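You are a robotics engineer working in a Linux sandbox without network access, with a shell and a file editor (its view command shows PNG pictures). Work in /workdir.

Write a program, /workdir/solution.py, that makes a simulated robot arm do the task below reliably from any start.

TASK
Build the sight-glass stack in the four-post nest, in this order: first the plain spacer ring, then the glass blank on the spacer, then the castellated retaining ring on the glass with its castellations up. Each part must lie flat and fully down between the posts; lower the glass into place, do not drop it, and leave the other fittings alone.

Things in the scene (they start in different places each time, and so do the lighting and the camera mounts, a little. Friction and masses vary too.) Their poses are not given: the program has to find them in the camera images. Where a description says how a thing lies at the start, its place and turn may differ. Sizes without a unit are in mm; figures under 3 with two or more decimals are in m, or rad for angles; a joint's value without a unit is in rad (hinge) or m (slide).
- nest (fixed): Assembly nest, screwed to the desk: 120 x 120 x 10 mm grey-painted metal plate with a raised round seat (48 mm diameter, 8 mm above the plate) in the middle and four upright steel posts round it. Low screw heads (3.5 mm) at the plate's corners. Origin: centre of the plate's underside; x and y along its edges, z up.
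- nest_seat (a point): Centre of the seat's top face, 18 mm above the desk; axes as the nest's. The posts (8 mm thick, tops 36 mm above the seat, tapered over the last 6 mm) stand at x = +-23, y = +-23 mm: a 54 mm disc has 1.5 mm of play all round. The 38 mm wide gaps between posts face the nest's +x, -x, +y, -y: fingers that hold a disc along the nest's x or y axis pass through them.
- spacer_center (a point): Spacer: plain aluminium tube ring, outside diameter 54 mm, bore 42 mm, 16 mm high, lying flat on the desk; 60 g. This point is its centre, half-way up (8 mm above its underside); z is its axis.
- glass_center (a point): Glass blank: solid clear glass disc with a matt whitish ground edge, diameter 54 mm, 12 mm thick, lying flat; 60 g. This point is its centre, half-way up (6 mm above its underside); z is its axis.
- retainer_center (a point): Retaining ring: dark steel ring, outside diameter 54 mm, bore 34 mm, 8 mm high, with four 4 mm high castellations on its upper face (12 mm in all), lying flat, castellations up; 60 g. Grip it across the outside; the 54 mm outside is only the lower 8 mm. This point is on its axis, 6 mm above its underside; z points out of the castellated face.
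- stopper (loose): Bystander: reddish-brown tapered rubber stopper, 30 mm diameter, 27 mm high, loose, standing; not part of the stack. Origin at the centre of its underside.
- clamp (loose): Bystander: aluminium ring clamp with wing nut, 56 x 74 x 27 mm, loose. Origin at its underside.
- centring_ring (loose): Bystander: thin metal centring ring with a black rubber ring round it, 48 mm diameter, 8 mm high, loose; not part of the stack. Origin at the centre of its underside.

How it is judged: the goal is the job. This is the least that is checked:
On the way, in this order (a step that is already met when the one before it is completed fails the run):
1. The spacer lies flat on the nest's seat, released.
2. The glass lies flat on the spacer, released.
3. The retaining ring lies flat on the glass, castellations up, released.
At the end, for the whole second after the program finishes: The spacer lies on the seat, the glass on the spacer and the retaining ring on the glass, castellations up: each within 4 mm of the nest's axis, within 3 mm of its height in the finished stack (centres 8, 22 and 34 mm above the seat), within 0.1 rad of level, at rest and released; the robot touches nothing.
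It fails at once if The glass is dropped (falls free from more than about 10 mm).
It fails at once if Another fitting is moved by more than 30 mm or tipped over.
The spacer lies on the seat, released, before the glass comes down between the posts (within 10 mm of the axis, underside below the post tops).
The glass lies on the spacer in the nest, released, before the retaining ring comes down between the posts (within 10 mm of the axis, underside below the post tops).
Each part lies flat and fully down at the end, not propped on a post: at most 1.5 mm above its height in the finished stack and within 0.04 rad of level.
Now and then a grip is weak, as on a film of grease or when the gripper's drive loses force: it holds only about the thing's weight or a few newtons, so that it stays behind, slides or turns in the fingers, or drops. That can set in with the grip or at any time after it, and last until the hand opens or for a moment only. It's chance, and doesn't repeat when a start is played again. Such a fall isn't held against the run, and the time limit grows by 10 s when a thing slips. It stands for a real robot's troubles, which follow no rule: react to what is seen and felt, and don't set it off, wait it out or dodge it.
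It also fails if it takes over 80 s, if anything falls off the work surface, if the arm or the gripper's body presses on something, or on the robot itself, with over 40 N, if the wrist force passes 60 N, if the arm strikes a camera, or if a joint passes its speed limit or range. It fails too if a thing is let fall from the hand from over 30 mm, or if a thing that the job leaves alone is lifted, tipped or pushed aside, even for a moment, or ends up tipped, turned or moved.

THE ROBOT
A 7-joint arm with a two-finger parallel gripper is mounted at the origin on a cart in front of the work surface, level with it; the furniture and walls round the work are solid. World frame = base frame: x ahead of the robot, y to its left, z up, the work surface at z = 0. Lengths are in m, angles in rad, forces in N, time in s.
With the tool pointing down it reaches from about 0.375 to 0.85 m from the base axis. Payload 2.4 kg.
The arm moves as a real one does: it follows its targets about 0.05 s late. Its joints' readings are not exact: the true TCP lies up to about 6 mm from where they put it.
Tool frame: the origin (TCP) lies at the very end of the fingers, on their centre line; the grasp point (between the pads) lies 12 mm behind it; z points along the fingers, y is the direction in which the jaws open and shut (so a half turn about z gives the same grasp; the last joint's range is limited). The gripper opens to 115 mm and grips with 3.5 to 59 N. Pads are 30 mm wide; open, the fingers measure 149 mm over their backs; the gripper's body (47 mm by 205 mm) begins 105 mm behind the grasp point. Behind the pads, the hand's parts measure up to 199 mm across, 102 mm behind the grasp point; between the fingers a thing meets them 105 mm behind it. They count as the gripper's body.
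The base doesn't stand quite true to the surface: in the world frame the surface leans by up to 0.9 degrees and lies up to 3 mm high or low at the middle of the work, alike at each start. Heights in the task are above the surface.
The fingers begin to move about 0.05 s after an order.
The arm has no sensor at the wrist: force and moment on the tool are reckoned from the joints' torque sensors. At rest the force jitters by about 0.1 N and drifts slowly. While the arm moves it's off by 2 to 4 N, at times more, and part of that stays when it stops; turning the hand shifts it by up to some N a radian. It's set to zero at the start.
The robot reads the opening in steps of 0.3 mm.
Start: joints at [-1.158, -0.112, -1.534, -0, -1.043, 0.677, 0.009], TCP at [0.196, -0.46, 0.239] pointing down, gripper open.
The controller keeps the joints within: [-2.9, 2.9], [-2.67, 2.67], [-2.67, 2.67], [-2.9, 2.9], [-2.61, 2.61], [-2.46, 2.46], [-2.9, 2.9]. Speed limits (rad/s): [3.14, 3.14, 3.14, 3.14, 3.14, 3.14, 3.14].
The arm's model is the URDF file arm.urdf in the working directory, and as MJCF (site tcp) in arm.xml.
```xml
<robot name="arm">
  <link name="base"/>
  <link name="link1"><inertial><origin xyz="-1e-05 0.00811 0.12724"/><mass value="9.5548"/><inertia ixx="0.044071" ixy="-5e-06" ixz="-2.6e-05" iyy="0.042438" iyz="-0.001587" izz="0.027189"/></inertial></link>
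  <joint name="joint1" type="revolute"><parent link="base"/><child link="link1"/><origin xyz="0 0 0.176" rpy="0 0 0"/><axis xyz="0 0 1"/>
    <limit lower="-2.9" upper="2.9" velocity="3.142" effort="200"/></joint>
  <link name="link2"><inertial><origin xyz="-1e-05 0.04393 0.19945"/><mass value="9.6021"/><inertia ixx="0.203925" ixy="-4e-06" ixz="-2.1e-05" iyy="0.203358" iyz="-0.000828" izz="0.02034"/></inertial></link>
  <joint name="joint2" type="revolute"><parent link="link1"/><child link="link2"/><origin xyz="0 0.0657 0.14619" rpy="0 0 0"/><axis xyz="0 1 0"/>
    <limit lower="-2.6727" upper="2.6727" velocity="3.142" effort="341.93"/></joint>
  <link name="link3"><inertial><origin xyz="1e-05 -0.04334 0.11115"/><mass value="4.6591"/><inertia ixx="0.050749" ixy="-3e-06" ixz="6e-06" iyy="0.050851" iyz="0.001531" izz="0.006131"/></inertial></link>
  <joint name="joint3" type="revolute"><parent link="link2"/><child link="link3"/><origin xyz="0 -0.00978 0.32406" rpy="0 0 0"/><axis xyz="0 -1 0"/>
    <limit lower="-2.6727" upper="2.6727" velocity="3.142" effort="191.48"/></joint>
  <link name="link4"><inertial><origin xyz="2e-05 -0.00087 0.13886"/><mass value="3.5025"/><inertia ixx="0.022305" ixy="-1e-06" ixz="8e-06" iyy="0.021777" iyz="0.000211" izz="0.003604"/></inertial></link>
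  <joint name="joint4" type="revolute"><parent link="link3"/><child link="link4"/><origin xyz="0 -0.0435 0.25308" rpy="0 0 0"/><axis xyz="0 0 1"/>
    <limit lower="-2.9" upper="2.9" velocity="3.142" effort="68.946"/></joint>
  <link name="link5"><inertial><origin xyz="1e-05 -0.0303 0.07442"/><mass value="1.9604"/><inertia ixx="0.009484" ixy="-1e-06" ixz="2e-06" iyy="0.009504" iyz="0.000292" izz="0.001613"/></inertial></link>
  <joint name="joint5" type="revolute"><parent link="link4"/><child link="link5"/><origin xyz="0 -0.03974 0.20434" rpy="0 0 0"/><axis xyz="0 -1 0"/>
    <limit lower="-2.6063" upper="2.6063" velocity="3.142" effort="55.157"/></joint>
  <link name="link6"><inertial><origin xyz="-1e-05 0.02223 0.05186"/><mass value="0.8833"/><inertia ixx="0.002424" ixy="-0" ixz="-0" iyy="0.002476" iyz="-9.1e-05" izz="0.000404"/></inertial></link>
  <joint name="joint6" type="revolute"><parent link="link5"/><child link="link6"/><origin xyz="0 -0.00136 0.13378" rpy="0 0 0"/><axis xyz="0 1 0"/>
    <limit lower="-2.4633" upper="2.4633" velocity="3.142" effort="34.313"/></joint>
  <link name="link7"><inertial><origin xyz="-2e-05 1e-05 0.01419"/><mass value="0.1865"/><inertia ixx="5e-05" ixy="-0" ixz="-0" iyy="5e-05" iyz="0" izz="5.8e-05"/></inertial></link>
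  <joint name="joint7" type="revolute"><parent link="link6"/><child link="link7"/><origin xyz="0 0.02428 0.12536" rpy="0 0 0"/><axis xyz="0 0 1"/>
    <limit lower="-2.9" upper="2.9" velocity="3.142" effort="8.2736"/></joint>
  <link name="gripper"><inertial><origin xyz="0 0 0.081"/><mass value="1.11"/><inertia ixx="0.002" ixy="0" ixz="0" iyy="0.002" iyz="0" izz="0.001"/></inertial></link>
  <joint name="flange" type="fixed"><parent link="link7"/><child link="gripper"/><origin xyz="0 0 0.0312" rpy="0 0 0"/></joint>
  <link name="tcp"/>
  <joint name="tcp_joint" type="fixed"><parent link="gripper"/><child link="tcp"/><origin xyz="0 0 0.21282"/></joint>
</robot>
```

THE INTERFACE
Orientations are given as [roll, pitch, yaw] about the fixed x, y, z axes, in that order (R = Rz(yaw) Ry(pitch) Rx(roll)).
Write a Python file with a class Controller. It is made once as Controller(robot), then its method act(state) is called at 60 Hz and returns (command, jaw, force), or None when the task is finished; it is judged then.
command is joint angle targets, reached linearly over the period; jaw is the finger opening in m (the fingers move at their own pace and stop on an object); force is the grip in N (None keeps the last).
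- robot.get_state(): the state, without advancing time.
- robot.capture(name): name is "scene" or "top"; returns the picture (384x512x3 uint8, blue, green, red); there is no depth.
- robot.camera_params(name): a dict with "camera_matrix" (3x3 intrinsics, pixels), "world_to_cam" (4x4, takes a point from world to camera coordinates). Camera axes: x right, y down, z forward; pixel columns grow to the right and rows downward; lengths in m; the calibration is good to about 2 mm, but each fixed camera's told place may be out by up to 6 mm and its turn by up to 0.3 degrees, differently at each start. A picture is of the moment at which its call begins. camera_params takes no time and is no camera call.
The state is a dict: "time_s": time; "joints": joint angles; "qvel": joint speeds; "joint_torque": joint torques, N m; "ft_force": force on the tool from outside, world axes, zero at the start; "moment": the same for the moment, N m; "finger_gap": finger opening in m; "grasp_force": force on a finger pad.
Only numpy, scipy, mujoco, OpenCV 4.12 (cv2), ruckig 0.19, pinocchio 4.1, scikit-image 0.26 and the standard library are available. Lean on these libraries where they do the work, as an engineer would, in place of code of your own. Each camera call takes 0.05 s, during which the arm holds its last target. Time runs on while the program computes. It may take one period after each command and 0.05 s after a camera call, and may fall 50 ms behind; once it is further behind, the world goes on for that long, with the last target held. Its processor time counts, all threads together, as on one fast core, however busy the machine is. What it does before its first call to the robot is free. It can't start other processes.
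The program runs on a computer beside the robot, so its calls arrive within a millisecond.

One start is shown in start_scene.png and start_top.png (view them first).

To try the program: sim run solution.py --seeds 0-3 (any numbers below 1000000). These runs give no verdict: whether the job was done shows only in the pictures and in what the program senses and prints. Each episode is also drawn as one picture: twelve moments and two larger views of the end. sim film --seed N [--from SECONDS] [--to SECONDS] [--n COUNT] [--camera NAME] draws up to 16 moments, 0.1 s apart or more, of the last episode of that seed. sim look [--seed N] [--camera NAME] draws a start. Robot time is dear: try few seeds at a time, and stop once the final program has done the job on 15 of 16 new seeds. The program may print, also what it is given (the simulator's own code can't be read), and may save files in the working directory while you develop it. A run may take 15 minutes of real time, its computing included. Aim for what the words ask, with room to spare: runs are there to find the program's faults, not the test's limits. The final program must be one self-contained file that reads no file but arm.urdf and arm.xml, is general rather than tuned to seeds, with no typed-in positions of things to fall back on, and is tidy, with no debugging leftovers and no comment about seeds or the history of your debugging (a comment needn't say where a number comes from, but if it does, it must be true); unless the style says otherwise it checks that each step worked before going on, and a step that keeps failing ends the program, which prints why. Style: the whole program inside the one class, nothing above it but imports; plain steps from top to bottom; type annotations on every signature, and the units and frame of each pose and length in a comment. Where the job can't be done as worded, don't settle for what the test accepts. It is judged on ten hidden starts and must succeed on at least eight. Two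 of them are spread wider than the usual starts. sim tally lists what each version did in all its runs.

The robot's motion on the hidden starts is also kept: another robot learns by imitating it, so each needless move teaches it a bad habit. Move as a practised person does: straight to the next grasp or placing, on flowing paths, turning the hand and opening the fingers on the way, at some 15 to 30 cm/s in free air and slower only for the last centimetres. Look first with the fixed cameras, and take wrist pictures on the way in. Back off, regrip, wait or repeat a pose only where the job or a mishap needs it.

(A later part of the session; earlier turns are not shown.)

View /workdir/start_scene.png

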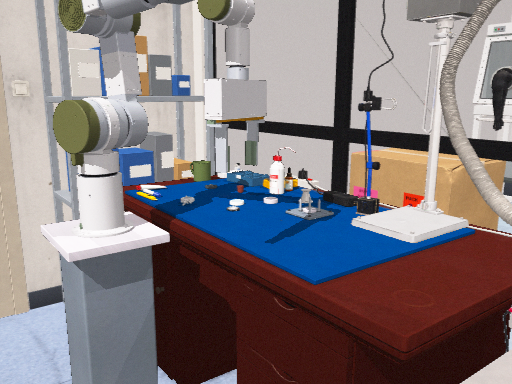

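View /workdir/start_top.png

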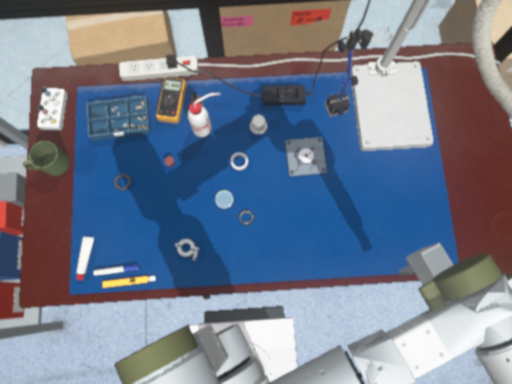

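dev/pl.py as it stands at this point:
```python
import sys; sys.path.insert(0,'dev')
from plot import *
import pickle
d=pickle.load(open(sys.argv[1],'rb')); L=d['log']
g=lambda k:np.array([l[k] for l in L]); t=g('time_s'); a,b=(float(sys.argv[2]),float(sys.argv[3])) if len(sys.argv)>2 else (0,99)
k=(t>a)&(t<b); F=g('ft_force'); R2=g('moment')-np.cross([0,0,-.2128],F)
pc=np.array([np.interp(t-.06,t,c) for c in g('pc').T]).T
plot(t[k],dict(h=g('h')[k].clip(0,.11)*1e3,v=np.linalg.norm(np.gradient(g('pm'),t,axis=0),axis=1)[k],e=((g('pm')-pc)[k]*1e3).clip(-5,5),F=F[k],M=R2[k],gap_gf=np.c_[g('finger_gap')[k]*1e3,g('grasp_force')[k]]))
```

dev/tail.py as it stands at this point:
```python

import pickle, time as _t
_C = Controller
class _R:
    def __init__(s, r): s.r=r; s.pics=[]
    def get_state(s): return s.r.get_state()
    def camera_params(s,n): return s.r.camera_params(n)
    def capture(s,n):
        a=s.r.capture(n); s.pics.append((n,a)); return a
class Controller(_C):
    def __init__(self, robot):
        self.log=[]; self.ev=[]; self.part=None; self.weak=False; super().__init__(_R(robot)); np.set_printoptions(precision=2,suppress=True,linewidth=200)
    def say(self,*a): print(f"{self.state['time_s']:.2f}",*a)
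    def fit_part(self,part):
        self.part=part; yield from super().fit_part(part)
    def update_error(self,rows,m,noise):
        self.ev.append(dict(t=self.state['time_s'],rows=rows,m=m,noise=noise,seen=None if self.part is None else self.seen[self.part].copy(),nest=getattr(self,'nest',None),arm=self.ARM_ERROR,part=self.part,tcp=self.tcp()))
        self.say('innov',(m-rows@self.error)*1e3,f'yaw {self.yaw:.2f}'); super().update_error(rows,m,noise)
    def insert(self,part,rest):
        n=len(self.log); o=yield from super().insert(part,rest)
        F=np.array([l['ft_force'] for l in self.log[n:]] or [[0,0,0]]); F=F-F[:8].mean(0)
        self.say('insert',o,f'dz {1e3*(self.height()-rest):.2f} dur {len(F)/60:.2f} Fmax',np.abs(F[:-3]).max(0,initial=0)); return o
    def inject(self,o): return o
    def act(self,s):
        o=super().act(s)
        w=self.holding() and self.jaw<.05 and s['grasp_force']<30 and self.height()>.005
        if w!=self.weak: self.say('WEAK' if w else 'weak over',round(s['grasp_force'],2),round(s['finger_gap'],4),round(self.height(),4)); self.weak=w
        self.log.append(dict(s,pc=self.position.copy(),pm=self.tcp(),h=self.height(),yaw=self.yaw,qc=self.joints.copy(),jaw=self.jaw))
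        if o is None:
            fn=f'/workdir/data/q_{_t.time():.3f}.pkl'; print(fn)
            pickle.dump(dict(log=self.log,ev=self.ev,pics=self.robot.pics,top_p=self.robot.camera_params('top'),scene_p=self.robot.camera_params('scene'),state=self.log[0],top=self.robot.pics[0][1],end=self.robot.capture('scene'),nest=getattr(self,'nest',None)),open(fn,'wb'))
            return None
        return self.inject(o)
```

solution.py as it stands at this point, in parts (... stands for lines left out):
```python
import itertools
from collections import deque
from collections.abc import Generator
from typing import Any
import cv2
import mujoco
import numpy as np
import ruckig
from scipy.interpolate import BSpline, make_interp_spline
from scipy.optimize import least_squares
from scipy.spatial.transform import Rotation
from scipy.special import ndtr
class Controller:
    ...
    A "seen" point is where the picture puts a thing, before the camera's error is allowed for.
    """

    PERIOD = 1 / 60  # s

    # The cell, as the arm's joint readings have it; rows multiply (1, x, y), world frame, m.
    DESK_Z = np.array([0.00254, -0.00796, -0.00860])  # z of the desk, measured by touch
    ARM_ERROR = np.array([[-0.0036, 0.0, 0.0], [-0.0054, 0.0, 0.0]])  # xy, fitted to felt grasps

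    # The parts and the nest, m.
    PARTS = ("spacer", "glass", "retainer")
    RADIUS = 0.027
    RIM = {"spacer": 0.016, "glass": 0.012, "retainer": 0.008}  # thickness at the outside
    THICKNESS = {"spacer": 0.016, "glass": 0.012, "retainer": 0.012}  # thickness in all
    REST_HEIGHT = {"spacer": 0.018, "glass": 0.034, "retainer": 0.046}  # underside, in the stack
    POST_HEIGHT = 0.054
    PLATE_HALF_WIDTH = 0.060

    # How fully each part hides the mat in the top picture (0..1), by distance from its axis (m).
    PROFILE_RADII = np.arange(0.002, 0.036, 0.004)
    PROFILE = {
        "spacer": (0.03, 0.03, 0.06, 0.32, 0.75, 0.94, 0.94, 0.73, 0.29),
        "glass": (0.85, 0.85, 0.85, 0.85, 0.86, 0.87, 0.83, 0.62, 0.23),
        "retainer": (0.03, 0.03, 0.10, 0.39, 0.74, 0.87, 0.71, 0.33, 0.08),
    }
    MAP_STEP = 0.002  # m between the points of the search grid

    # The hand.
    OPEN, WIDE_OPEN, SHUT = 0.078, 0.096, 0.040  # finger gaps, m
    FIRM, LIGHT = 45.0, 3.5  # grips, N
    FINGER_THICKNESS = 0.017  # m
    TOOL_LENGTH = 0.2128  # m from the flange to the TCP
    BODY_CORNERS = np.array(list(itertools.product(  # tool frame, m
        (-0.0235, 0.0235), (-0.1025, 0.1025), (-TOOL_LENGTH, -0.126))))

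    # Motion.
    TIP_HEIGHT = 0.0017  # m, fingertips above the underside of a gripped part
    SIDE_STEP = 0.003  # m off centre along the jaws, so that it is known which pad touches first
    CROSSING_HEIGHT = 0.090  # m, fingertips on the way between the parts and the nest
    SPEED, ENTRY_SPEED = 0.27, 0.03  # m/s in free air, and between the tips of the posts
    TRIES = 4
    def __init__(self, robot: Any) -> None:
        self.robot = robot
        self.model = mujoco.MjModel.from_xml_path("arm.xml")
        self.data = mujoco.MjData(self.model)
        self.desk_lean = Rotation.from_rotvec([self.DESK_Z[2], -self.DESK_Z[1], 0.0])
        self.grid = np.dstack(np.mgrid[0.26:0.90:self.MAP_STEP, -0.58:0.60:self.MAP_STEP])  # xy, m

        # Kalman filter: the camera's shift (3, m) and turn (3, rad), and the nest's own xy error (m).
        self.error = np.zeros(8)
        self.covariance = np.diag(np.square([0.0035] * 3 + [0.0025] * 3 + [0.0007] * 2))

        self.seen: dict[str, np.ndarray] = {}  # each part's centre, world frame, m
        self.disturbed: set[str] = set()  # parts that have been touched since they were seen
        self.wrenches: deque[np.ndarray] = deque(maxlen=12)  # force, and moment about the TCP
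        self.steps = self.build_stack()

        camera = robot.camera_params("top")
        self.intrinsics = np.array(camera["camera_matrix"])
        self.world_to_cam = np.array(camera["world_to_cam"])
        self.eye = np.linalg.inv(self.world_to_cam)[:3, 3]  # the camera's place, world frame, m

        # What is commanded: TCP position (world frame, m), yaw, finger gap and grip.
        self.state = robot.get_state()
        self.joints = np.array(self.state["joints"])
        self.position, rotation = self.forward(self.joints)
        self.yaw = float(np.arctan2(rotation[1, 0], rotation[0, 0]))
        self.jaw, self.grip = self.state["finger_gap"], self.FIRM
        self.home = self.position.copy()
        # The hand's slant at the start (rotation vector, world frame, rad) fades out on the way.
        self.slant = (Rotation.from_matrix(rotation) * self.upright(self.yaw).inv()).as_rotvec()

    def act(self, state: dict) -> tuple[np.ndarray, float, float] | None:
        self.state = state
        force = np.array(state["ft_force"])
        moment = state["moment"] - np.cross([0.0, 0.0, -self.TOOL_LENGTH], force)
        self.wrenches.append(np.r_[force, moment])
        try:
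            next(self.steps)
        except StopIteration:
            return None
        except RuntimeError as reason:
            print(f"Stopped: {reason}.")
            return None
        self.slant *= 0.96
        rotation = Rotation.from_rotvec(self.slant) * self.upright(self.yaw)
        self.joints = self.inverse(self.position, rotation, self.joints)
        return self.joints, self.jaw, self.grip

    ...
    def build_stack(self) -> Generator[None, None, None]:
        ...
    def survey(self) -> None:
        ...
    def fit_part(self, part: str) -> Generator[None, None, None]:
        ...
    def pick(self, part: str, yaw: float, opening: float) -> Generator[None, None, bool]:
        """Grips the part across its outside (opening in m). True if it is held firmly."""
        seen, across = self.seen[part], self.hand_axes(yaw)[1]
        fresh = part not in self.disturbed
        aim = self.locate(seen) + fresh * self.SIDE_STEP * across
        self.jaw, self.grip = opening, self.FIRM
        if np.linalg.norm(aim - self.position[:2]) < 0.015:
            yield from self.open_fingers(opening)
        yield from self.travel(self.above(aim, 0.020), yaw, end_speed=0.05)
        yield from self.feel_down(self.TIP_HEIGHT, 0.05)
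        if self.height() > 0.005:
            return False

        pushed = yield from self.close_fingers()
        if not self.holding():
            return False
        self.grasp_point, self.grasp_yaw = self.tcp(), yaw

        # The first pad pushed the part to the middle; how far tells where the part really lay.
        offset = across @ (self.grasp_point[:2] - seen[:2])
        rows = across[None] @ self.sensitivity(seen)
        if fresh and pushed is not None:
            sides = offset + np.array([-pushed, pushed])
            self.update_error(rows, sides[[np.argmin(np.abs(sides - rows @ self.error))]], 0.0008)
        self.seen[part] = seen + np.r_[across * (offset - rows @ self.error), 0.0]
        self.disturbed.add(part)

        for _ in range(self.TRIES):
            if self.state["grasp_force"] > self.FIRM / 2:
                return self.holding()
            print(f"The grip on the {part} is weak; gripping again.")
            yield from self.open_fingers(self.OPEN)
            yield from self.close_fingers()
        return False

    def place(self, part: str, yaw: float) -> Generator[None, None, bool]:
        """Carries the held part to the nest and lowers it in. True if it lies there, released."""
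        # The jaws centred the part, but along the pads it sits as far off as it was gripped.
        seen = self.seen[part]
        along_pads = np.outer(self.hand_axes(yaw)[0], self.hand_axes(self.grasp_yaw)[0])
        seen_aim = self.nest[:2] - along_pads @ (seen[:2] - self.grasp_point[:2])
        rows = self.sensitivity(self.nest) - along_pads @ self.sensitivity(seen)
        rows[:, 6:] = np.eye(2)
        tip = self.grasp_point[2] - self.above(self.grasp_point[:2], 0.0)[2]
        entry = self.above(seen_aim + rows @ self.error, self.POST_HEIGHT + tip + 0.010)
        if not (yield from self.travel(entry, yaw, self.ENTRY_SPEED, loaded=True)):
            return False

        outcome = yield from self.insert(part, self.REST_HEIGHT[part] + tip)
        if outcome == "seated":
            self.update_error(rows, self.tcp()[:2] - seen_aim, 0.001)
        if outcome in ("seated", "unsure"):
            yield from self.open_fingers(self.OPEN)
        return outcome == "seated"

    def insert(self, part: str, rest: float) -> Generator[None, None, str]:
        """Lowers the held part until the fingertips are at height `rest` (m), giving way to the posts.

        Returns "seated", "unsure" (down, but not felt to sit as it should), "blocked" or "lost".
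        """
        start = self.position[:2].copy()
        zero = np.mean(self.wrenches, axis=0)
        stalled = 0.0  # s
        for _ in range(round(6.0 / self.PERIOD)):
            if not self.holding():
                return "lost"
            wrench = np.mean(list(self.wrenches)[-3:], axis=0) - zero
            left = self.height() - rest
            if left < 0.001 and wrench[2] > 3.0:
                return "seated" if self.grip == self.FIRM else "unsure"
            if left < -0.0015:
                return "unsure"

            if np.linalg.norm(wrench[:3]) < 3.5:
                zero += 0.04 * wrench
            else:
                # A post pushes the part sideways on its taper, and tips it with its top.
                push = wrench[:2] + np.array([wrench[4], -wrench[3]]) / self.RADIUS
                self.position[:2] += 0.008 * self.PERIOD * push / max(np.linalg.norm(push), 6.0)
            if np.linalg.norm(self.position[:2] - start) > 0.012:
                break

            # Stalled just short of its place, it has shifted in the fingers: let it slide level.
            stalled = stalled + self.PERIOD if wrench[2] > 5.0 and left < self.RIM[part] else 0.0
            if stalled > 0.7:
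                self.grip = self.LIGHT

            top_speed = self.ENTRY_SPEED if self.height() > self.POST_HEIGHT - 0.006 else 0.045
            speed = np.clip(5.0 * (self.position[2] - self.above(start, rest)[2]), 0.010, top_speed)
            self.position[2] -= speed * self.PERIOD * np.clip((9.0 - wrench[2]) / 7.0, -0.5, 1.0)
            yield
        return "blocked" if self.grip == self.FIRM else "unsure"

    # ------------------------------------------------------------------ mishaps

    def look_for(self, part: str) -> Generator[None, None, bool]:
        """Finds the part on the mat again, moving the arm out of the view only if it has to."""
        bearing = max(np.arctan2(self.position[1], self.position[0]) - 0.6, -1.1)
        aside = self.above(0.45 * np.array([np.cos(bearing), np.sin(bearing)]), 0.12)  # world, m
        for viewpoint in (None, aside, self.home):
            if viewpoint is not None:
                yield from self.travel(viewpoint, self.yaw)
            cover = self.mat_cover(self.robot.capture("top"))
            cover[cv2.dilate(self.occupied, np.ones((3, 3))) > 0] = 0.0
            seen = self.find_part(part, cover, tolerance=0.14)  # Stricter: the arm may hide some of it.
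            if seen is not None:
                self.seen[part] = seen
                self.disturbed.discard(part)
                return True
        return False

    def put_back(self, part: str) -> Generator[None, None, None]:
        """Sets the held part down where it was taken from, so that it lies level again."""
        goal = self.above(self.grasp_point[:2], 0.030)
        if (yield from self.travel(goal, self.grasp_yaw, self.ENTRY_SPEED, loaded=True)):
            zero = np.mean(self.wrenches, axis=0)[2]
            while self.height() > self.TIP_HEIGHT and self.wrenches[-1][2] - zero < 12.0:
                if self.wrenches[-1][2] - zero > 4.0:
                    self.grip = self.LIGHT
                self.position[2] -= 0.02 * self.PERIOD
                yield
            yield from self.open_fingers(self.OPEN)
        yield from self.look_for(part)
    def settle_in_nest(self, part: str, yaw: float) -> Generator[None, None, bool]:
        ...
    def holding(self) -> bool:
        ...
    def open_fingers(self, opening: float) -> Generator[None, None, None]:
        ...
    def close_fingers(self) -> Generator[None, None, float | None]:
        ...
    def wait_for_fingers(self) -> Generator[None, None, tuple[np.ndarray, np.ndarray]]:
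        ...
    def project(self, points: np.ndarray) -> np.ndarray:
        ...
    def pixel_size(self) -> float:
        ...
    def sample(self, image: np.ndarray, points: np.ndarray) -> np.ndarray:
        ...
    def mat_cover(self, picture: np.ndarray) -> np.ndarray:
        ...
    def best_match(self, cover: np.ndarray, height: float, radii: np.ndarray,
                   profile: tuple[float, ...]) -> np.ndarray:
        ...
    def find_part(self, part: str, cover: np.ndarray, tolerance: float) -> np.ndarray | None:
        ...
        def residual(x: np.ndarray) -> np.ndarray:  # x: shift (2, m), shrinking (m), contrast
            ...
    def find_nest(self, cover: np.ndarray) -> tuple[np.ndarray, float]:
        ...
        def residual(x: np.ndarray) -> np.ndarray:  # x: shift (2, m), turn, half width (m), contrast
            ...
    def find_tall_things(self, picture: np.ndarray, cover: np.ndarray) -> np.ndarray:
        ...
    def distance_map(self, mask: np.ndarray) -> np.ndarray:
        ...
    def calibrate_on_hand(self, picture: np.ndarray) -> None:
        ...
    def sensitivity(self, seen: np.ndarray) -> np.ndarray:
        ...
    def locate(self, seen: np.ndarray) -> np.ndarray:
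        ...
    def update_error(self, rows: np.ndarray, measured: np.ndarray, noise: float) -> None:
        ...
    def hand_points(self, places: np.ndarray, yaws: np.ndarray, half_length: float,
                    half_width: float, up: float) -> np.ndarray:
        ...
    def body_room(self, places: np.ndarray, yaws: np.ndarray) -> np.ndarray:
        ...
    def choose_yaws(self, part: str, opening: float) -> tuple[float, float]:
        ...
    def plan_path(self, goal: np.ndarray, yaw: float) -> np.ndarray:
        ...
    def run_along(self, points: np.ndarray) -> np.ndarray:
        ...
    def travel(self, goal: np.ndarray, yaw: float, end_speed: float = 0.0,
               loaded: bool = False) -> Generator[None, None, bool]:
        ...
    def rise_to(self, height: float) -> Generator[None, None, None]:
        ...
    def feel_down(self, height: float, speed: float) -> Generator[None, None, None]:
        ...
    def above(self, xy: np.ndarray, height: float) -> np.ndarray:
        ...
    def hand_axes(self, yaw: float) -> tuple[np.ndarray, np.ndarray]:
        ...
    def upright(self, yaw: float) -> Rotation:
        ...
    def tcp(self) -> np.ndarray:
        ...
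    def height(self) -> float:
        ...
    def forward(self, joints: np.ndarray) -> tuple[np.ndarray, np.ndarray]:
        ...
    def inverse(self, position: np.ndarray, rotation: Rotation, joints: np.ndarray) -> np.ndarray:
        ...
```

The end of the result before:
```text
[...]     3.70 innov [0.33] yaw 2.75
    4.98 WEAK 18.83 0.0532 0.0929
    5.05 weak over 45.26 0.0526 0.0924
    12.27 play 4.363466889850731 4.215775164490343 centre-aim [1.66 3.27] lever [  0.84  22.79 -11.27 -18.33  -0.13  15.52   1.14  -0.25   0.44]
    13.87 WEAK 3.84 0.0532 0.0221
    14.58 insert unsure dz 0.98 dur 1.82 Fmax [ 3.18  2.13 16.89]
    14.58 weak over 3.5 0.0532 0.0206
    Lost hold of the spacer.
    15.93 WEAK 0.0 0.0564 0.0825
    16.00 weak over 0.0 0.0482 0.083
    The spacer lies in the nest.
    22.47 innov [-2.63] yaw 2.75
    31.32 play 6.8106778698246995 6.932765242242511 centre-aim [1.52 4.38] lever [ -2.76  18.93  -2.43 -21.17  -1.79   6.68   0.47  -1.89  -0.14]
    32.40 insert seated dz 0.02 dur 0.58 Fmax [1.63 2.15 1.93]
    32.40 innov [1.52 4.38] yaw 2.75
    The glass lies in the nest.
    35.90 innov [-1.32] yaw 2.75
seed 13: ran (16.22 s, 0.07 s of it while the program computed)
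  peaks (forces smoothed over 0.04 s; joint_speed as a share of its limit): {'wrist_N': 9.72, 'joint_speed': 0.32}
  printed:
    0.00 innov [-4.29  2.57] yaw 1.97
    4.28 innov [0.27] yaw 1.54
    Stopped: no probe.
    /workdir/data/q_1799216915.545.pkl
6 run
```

```bash
cd /workdir; cat > dev/cal.py <<'E'
import pickle,glob,numpy as np,sys
np.set_printoptions(precision=2,suppress=True,linewidth=170)
runs=[pickle.load(open(f,'rb')) for f in sorted(glob.glob('data/q_*'))]
def build(phi,st,sr,sn,sp,only=None):
  out=[]
  for d in runs:
    H=[];G=[];z=[];s=[];kind=[]
    L=d['log']; t=np.array([l['time_s'] for l in L]); F=np.array([l['ft_force'] for l in L]); gf=np.array([l['grasp_force'] for l in L]); h=np.array([l['h'] for l in L]); gap=np.array([l['finger_gap'] for l in L])
    if d.get('inj'): continue
    bad=False
    for e in d['ev']:
      rows,m=e['rows'],np.array(e['m']); arm=lambda p:e['arm']@np.r_[1,p[:2]]; K=lambda p:np.kron(np.eye(2),phi(p))
      if e['part'] is None: g=np.zeros((2,2*len(phi([0,0])))); sig=.0007; k='h'
      elif len(m)==1: a=rows[:,:2]; m=m+a@arm(e['seen']); g=a@K(e['seen']); sig=sp; k='p'
      else:
        w=(t<e['t'])&(t>e['t']-12)&(h>.01)&(gap<.056)&(t>last)
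        if gf[w].min()<40: continue
        O=np.eye(2)-rows[:,:2]; m=m+arm(e['nest'])-O@arm(e['seen']); g=K(e['nest'])-O@K(e['seen']); sig=.0004; k='P'
        if e['noise']>.0005:
          f=F[(t<e['t']-.1)&(t>e['t']-.45)].mean(0)-F[w&(h>.06)&(h<.075)&(t>e['t']-3)].mean(0); sig=.0013; k='s'
          if np.linalg.norm(f[:2])>2.2: m=m+.0018*f[:2]/np.linalg.norm(f[:2]); k='w'
      last=e['t']; H.append(rows);G.append(g);z.append(m);s+= [sig]*len(m); kind+=[k]*len(m)
    H=np.vstack(H); P=np.diag(np.square([st]*3+[sr]*3+[sn]*2)); out.append((H@P@H.T+np.diag(np.square(s)),np.vstack(G),np.concatenate(z),kind))
  return out
def fit(phi,prior,*a,show=False):
  R=build(phi,*a); n=R[0][1].shape[1]; P0=np.diag(1/np.square(np.tile(prior,2))); N=P0.copy(); b=np.zeros(n)
  for S,G,z,_ in R: W=np.linalg.inv(S); N+=G.T@W@G; b+=G.T@W@z
  x=np.linalg.solve(N,b); ll=-.5*x@P0@x-.5*np.linalg.slogdet(N)[1]+.5*np.linalg.slogdet(P0)[1]; inn={}
  for S,G,z,k in R:
    r=z-G@x; ll+=-.5*r@np.linalg.solve(S,r)-.5*np.linalg.slogdet(S)[1]
    C=np.linalg.cholesky(S); v=np.linalg.solve(C,r)*np.diag(C)*1e3
    if show: print(' '.join(f'{a}{b:+.1f}' for a,b in zip(k,v)))
  return ll,x.reshape(2,-1),np.sqrt(np.diag(np.linalg.inv(N))).reshape(2,-1)
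aff=lambda p:np.array([1,p[0]-.55,p[1]])
quad=lambda p:np.array([1,p[0]-.55,p[1],(p[0]-.55)**2,(p[0]-.55)*p[1],p[1]**2])
for a in [(.0035,.0025,.0007,.0008),(.0025,.0025,.0007,.0008),(.0035,.0017,.0007,.0008),(.0025,.0017,.0007,.0008),(.0025,.0017,.0004,.0008),(.0025,.0017,.0007,.0005),(.0025,.0017,.0007,.0012)]:
  print(a,round(fit(aff,[.01,.02,.02],*a)[0],1),round(fit(quad,[.01,.02,.02,.02,.02,.02],*a)[0],1))
a=(.003,.002,.0007,.0008)
ll,x,s=fit(aff,[.01,.02,.02],*a,show=True); print(x*1e3,'\n',s*1e3); x[:,0]-=.55*x[:,1]; print(x.round(4).tolist())
ll,x,s=fit(quad,[.01,.02,.02,.02,.02,.02],*a); print(x*1e3,'\n',s*1e3)
E
python dev/cal.py; python dev/pl.py data/q_1799216892.479.pkl 6 12; python - <<'E'
import pickle
for f in ['q_1799216892.479','q_1799216896.397','q_1799216915.545']:
    l=pickle.load(open(f'data/{f}.pkl','rb'))['log'][-2]; print(l['h'],l['grasp_force'],l['ft_force'])
E
```

View /workdir/m.png

```text
(0.0035, 0.0025, 0.0007, 0.0008) 448.0 447.2
(0.0025, 0.0025, 0.0007, 0.0008) 447.6 446.8
(0.0035, 0.0017, 0.0007, 0.0008) 449.0 448.2
(0.0025, 0.0017, 0.0007, 0.0008) 446.4 445.8
(0.0025, 0.0017, 0.0004, 0.0008) 447.0 446.4
(0.0025, 0.0017, 0.0007, 0.0005) 444.4 444.5
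(0.0025, 0.0017, 0.0007, 0.0012) 444.8 443.9
h-0.1 h+1.4 p-1.4 s+0.3 s-0.9 p-0.4 s-0.4 s-1.2 p+0.2 s-0.4 s-0.7
h-6.6 h+4.2 p-1.9 w+0.1 w+0.7 p-2.0 w+0.6 w+0.8 p+0.1 s-0.1 s-0.9
h+4.6 h-0.4 p+1.7 w+2.7 w+0.2 p+2.5 w-0.3 w+0.6 p-0.8 s+0.4 s-1.2
h-3.7 h+9.3 p+1.8 p-0.6 w+2.8 w+0.9 p+0.3 s+0.4 s-1.1
h-3.1 h+6.4 p-0.4 w-1.1 w+0.0 p-0.6 w-1.6 w+0.8 p+1.3 s+0.4 s-1.2
h-3.0 h+4.1 p-0.4 w-0.6 w+1.5 p+0.0 p-0.3 s-0.2 s-1.1
h-2.1 h+2.1 p-1.4 P+1.4 P-0.1
h-8.4 h+0.8 p+0.3
h-1.1 h+6.3 p-0.4
h+3.1 h+3.9 p-3.4
h-4.3 h+2.5 p-0.0
[[-3.55 -3.07 -0.3 ]
 [-4.27  3.15 -6.48]] 
 [[0.69 3.48 1.24]
 [0.76 3.75 1.28]]
[[-0.0019, -0.0031, -0.0003], [-0.006, 0.0031, -0.0065]]
[[-3.94 -1.86 -0.27  1.9  -7.72 11.82]
 [-4.14  3.04 -6.6   6.51  5.94 -0.85]] 
 [[ 0.72  3.75  1.24 18.12 14.46  5.27]
 [ 0.81  3.91  1.29 18.38 13.69  5.62]]
0.05394796046723539 45.001163976428415 [-3.46901317  3.52525766  7.91863382]
0.05434590440841399 45.00085269100964 [0.91915275 2.68810125 9.07685999]
0.05438061846368721 45.00094618326102 [3.77201275 2.50318701 8.29699657]
```

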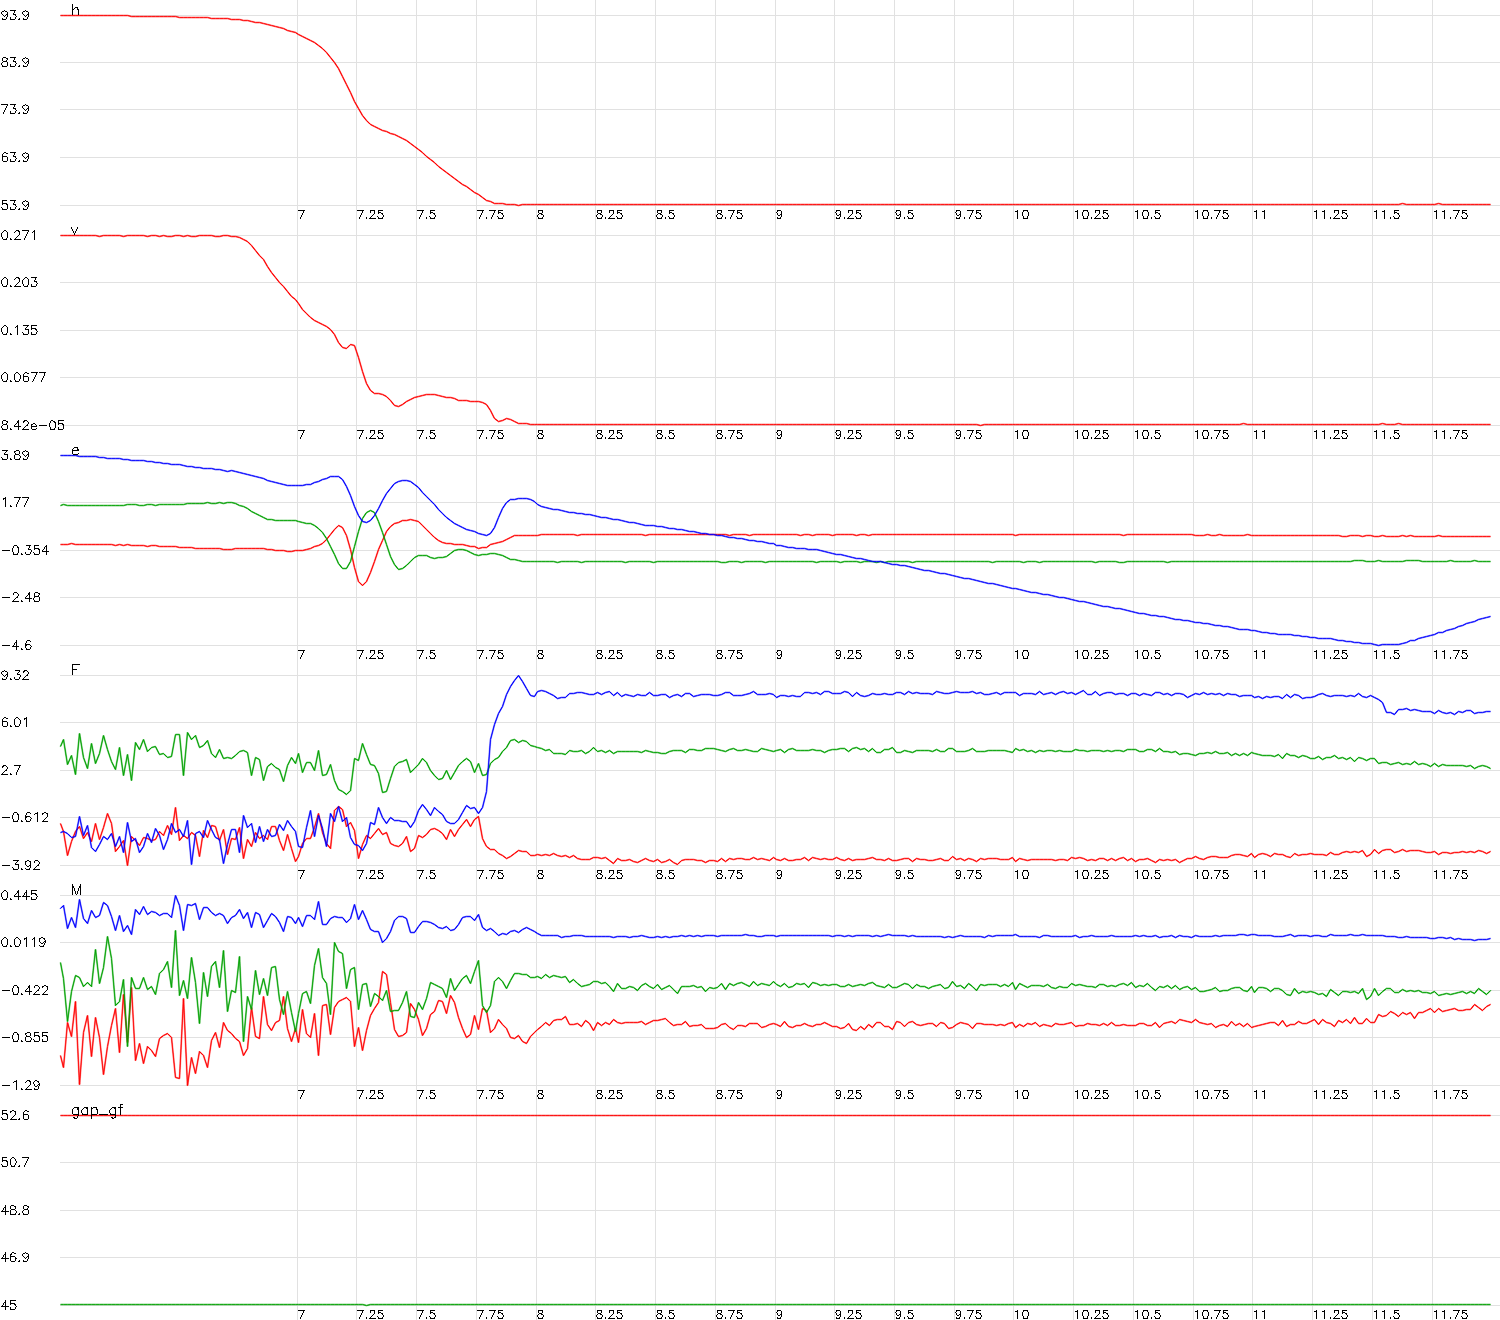

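```bash
cd /workdir; cat > dev/trk.py <<'E'
import pickle,glob,numpy as np,sys
np.set_printoptions(precision=2,suppress=True,linewidth=170)
E=[]
for f in sorted(glob.glob('data/q_*'))[-int(sys.argv[1]):]:
    L=pickle.load(open(f,'rb'))['log']; g=lambda k:np.array([l[k] for l in L]); h=g('h'); e=(g('pm')-g('pc'))[:,:2]*1e3; gap=g('finger_gap')
    for i in np.flatnonzero((h[:-1]>.057)&(h[1:]<=.057)&(abs(gap[1:]-.053)<.002)): E.append(e[i])
E=np.array(E); print(len(E),E.mean(0),E.std(0),np.abs(E).max(0))
E
python dev/trk.py 20
```

```text
23 [ 0.09 -0.17] [0.17 0.42] [0.47 1.14]
```

```bash
cd /workdir; python - <<'E'
s=open('solution.py').read()
a=s.index("        outcome = yield from self.insert(part, self.REST_HEIGHT"); b=s.index("    # ------------------------------------------------------------------ mishaps")
s=s[:a]+'''        outcome = yield from self.insert(part, self.REST_HEIGHT[part] + tip)
        if outcome == "seated" and self.weakest_grip > self.WEAK:
            # A part that had to give way lies against a post, its play away from the middle.
            moved = self.position[:2] - entry[:2]
            middle = self.tcp()[:2] + self.PLAY * moved / max(np.linalg.norm(moved), self.PLAY)
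            self.update_error(rows, middle - seen_aim, 0.0012)
        if outcome in ("seated", "unsure"):
            yield from self.open_fingers(self.OPEN)
        return outcome == "seated"

    def insert(self, part: str, rest: float) -> Generator[None, None, str]:
        """Lowers the held part until the fingertips are at height `rest` (m), giving way to the posts.

        Returns "seated", "unsure" (down, but not felt to sit as it should), "blocked" or "lost".
        """
        zero = np.mean(self.wrenches, axis=0)
        post_tops = rest + self.POST_HEIGHT - self.REST_HEIGHT[part]  # fingertip height, m
        near_rest = min(0.004, post_tops - self.TAPER - rest)  # m short of it that no post explains
        landings: list[tuple[np.ndarray, np.ndarray]] = []
        stalled = 0.0  # s
        for _ in range(round(8.0 / self.PERIOD)):
            if not self.holding():
                return "lost"
            wrench = np.mean(list(self.wrenches)[-3:], axis=0) - zero
            left = self.height() - rest
            stalled = stalled + self.PERIOD if wrench[2] > 5.0 else 0.0
            if (left < 0.0005 and wrench[2] > 3.0) or (left < near_rest and stalled > 0.2):
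                return "seated" if self.grip == self.FIRM else "unsure"
            if left < -0.001:
                return "unsure"

            if stalled > 0.3 and self.height() > post_tops - 0.004:
                if len(landings) == 6:
                    break
                # The top of a post tips the part, and so points the way off it.
                push = wrench[:2] + np.array([wrench[4], -wrench[3]]) / self.RADIUS
                landings.append((self.tcp()[:2], push))
                hop = self.above(self.likeliest_way_in(landings), self.height() + 0.005)
                yield from self.travel(hop, self.yaw)
                stalled = 0.0
                continue
            if stalled > 0.8:
                self.grip = self.LIGHT  # It has turned or slid in the fingers; let it slide level.

            if np.linalg.norm(wrench[:3]) < 3.0:
                zero += 0.04 * wrench
            else:
                self.position[:2] += 0.008 * self.PERIOD * wrench[:2] / max(np.linalg.norm(wrench[:2]), 6.0)
            top_speed = self.ENTRY_SPEED if self.height() > post_tops - self.TAPER else 0.045
            to_go = self.position[2] - self.above(self.position[:2], rest)[2]
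            ease = np.clip((9.0 - wrench[2]) / 7.0, -0.5, 1.0)
            self.position[2] -= np.clip(6.0 * to_go, 0.012, top_speed) * ease * self.PERIOD
            yield
        return "blocked" if self.grip == self.FIRM else "unsure"

    def likeliest_way_in(self, landings: list[tuple[np.ndarray, np.ndarray]]) -> np.ndarray:
        """The TCP's xy (world frame, m) with the best chance to pass the posts, given where the
        part has landed on them (xy, m) and which way it was pushed each time (xy, N)."""
        step, catch = 0.0005, 0.003  # m; the tapers guide in a part that is up to `catch` off
        offsets = np.dstack(np.mgrid[-0.012:0.012:step, -0.012:0.012:step])
        middles = landings[0][0] + offsets
        belief = np.exp(-np.linalg.norm(offsets, axis=2) / 0.004)
        for place, push in landings:
            distance = np.linalg.norm(middles - place, axis=2) + 1e-9
            agreement = (middles - place) @ push / distance / max(np.linalg.norm(push), 8.0)
            belief *= ndtr((distance - catch) / step) * np.exp(2.0 * agreement)
        chance = cv2.GaussianBlur(belief, (0, 0), catch / step / 2)
        return middles[np.unravel_index(np.argmax(chance), chance.shape)]

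'''+s[b:]
s=s.replace("    POST_HEIGHT = 0.054\n","    POST_HEIGHT, TAPER, PLAY = 0.054, 0.006, 0.0015\n")
s=s.replace("    FIRM, LIGHT = 45.0, 3.5  # grips, N\n","    FIRM, LIGHT = 45.0, 3.5  # grips, N\n    WEAK = 35.0  # N on a pad, below which a firm grip has failed\n")
s=s.replace('''            if self.state["grasp_force"] > self.FIRM / 2:
''','''            self.weakest_grip = self.state["grasp_force"]
            if self.weakest_grip > self.WEAK:
''')
s=s.replace('''        self.wrenches.append(np.r_[force, moment])
''','''        self.wrenches.append(np.r_[force, moment])
        self.weakest_grip = min(self.weakest_grip, state["grasp_force"])
''')
s=s.replace('''        self.steps = self.build_stack()
''','''        self.weakest_grip = 0.0  # N, the least pad force since the last grasp
        self.steps = self.build_stack()
''')
s=s.replace("ARM_ERROR = np.array([[-0.0036, 0.0, 0.0], [-0.0054, 0.0, 0.0]])","ARM_ERROR = np.array([[-0.0019, -0.0031, -0.0010], [-0.0060, 0.0031, -0.0068]])")
s=s.replace("[0.0035] * 3 + [0.0025] * 3","[0.0035] * 3 + [0.002] * 3")
open('solution.py','w').write(s)
t=open('dev/tail.py').read()
t=t.replace("nest=getattr(self,'nest',None)),open","nest=getattr(self,'nest',None),inj=getattr(self,'inj',False),ver=2),open")
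t=t.replace("    def inject(","""    def likeliest_way_in(self,l):
        o=super().likeliest_way_in(l); self.say('hop',(o-l[-1][0])*1e3,'push',l[-1][1],f'h {self.height()*1e3:.1f}'); return o
    def inject(""")
open('dev/tail.py','w').write(t)
c=open('dev/cal.py').read()
c=c.replace("if e['noise']>.0005:","if d.get('ver'): sig=.0012; k='s'\n        elif e['noise']>.0005:")
open('dev/cal.py','w').write(c)
E
cat > dev/off_tail.py <<'E'

_D=Controller
class Controller(_D):
    inj=True
    def place(self,part,yaw):
        a=np.random.default_rng().uniform(0,6.28); o=0.006*np.array([np.cos(a),np.sin(a)]); self.say('inject: true centre at',-o*1e3)
        e,P=self.error.copy(),self.covariance.copy(); self.error[6:]+=o
        r=yield from super().place(part,yaw)
        self.error,self.covariance=e,P
        return r
E
cat solution.py dev/tail.py dev/off_tail.py > dev/offset.py; sim run dev/offset.py --seeds 9,11,13,1 | grep -v drawn | tee -a dev/runs.txt
```

```text
seed 9: ran (25.7 s, 0.08 s of it while the program computed)
  peaks (forces smoothed over 0.04 s; joint_speed as a share of its limit): {'wrist_N': 13.65, 'joint_speed': 0.26}
  printed:
    0.00 innov [-8.43  1.  ] yaw 1.97
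    4.43 innov [1.59] yaw 3.47
    4.43 inject: true centre at [-5.13 -3.11]
    5.63 WEAK 18.83 0.0529 0.0942
    5.73 weak over 45.06 0.0526 0.0939
    8.82 insert seated dz 3.19 dur 1.47 Fmax [ 4.27  3.75 13.33]
    The spacer lies in the nest.
    11.93 innov [2.12] yaw 3.47
    11.93 inject: true centre at [ 1.21 -5.88]
    15.20 insert seated dz -0.17 dur 1.20 Fmax [2.94 2.64 2.43]
    15.20 innov [ 1.28 -1.61] yaw 3.47
    The glass lies in the nest.
    19.33 innov [-1.75] yaw 3.47
    19.33 inject: true centre at [-2.9  -5.26]
    23.28 insert seated dz -0.11 dur 0.82 Fmax [2.47 2.36 1.7 ]
    23.28 innov [-0.57 -1.62] yaw 3.47
    The retainer lies in the nest.
    /workdir/data/q_1799217150.186.pkl
seed 11: ran (32.1 s, 0.08 s of it while the program computed)
  peaks (forces smoothed over 0.04 s; joint_speed as a share of its limit): {'wrist_N': 11.5, 'joint_speed': 0.25}
  printed:
    0.00 innov [3.14 3.86] yaw 1.97
    5.02 innov [-2.33] yaw 4.15
    5.02 inject: true centre at [ 5.91 -1.05]
    9.35 hop [ 4. -2.] push [12.12 -6.36] h 54.0
    11.12 insert seated dz -0.13 dur 2.50 Fmax [ 3.93  4.07 12.04]
    11.12 innov [ 6.61 -2.  ] yaw 4.15
    The spacer lies in the nest.
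    15.18 innov [1.11] yaw 4.15
    15.18 inject: true centre at [-0.26  5.99]
    18.97 hop [-1.   4.5] push [-7.14 30.57] h 53.7
    20.35 insert seated dz -0.25 dur 2.12 Fmax [ 1.75  5.3  11.16]
    20.35 innov [0.11 6.76] yaw 4.15
    The glass lies in the nest.
    23.55 innov [1.06] yaw 4.15
    23.55 inject: true centre at [0.24 6.  ]
    26.50 hop [-4.5  0. ] push [-19.37  -0.17] h 53.0
    27.52 hop [ 1.49 -4.37] push [22.43 -6.85] h 53.5
    28.53 hop [0.83 7.56] push [-17.6   21.77] h 54.0
    29.68 insert seated dz -0.38 dur 3.93 Fmax [ 3.32  3.66 10.96]
    29.68 innov [-0.78  5.51] yaw 4.15
    The retainer lies in the nest.
    /workdir/data/q_1799217162.395.pkl
seed 13: ran (27.11 s, 0.07 s of it while the program computed)
  peaks (forces smoothed over 0.04 s; joint_speed as a share of its limit): {'wrist_N': 12.9, 'joint_speed': 0.32}
  printed:
    0.00 innov [-4.29  2.57] yaw 1.97
    4.28 innov [-1.72] yaw 1.54
    4.28 inject: true centre at [-1.45 -5.82]
    8.03 insert seated dz -0.22 dur 1.50 Fmax [3.95 2.33 2.19]
    8.03 innov [-0.83 -0.36] yaw 1.28
    The spacer lies in the nest.
    11.14 innov [0.23] yaw 1.28
    11.14 inject: true centre at [2.98 5.21]
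    13.99 hop [-2.5  4. ] push [-11.54  16.55] h 54.2
    15.04 hop [-1.52  4.15] push [-0.43  2.37] h 53.3
    16.06 hop [3.1  3.66] push [10.3  16.38] h 53.1
    17.46 insert seated dz -0.24 dur 4.20 Fmax [ 3.09  2.41 14.43]
    17.46 innov [ 1.54 11.33] yaw 1.28
    The glass lies in the nest.
    21.18 innov [-0.59] yaw 1.28
    21.18 inject: true centre at [-5.33 -2.76]
    24.69 insert seated dz -0.20 dur 0.82 Fmax [1.99 1.72 4.27]
    24.69 innov [-3.04 -0.47] yaw 1.28
    The retainer lies in the nest.
    /workdir/data/q_1799217151.673.pkl
seed 1: ran (23.72 s, 0.08 s of it while the program computed)
  peaks (forces smoothed over 0.04 s; joint_speed as a share of its limit): {'wrist_N': 10.62, 'joint_speed': 0.67}
  printed:
    0.00 innov [ 1.14 -3.29] yaw 1.97
    3.70 innov [1.62] yaw 2.11
    3.70 inject: true centre at [5.92 0.96]
    6.20 hop [-3.5  3. ] push [-3.46  3.03] h 53.3
    7.13 hop [4.2  2.52] push [17.91  1.53] h 54.3
    8.93 insert seated dz -0.23 dur 3.48 Fmax [ 6.73  3.11 10.95]
    8.93 innov [5.25 3.51] yaw 2.11
    The spacer lies in the nest.
    12.38 innov [-0.48] yaw 2.11
    12.38 inject: true centre at [-4.06 -4.41]
    15.95 insert seated dz -0.10 dur 1.17 Fmax [4.79 4.99 5.71]
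    15.95 innov [-3.54 -2.63] yaw 2.11
    The glass lies in the nest.
    18.70 innov [0.39] yaw 1.24
    18.70 inject: true centre at [ 2.51 -5.45]
    21.30 insert seated dz -0.26 dur 0.88 Fmax [2.77 3.57 4.23]
    21.30 innov [ 2.84 -2.99] yaw 0.54
    The retainer lies in the nest.
    /workdir/data/q_1799217148.377.pkl
4 run
```

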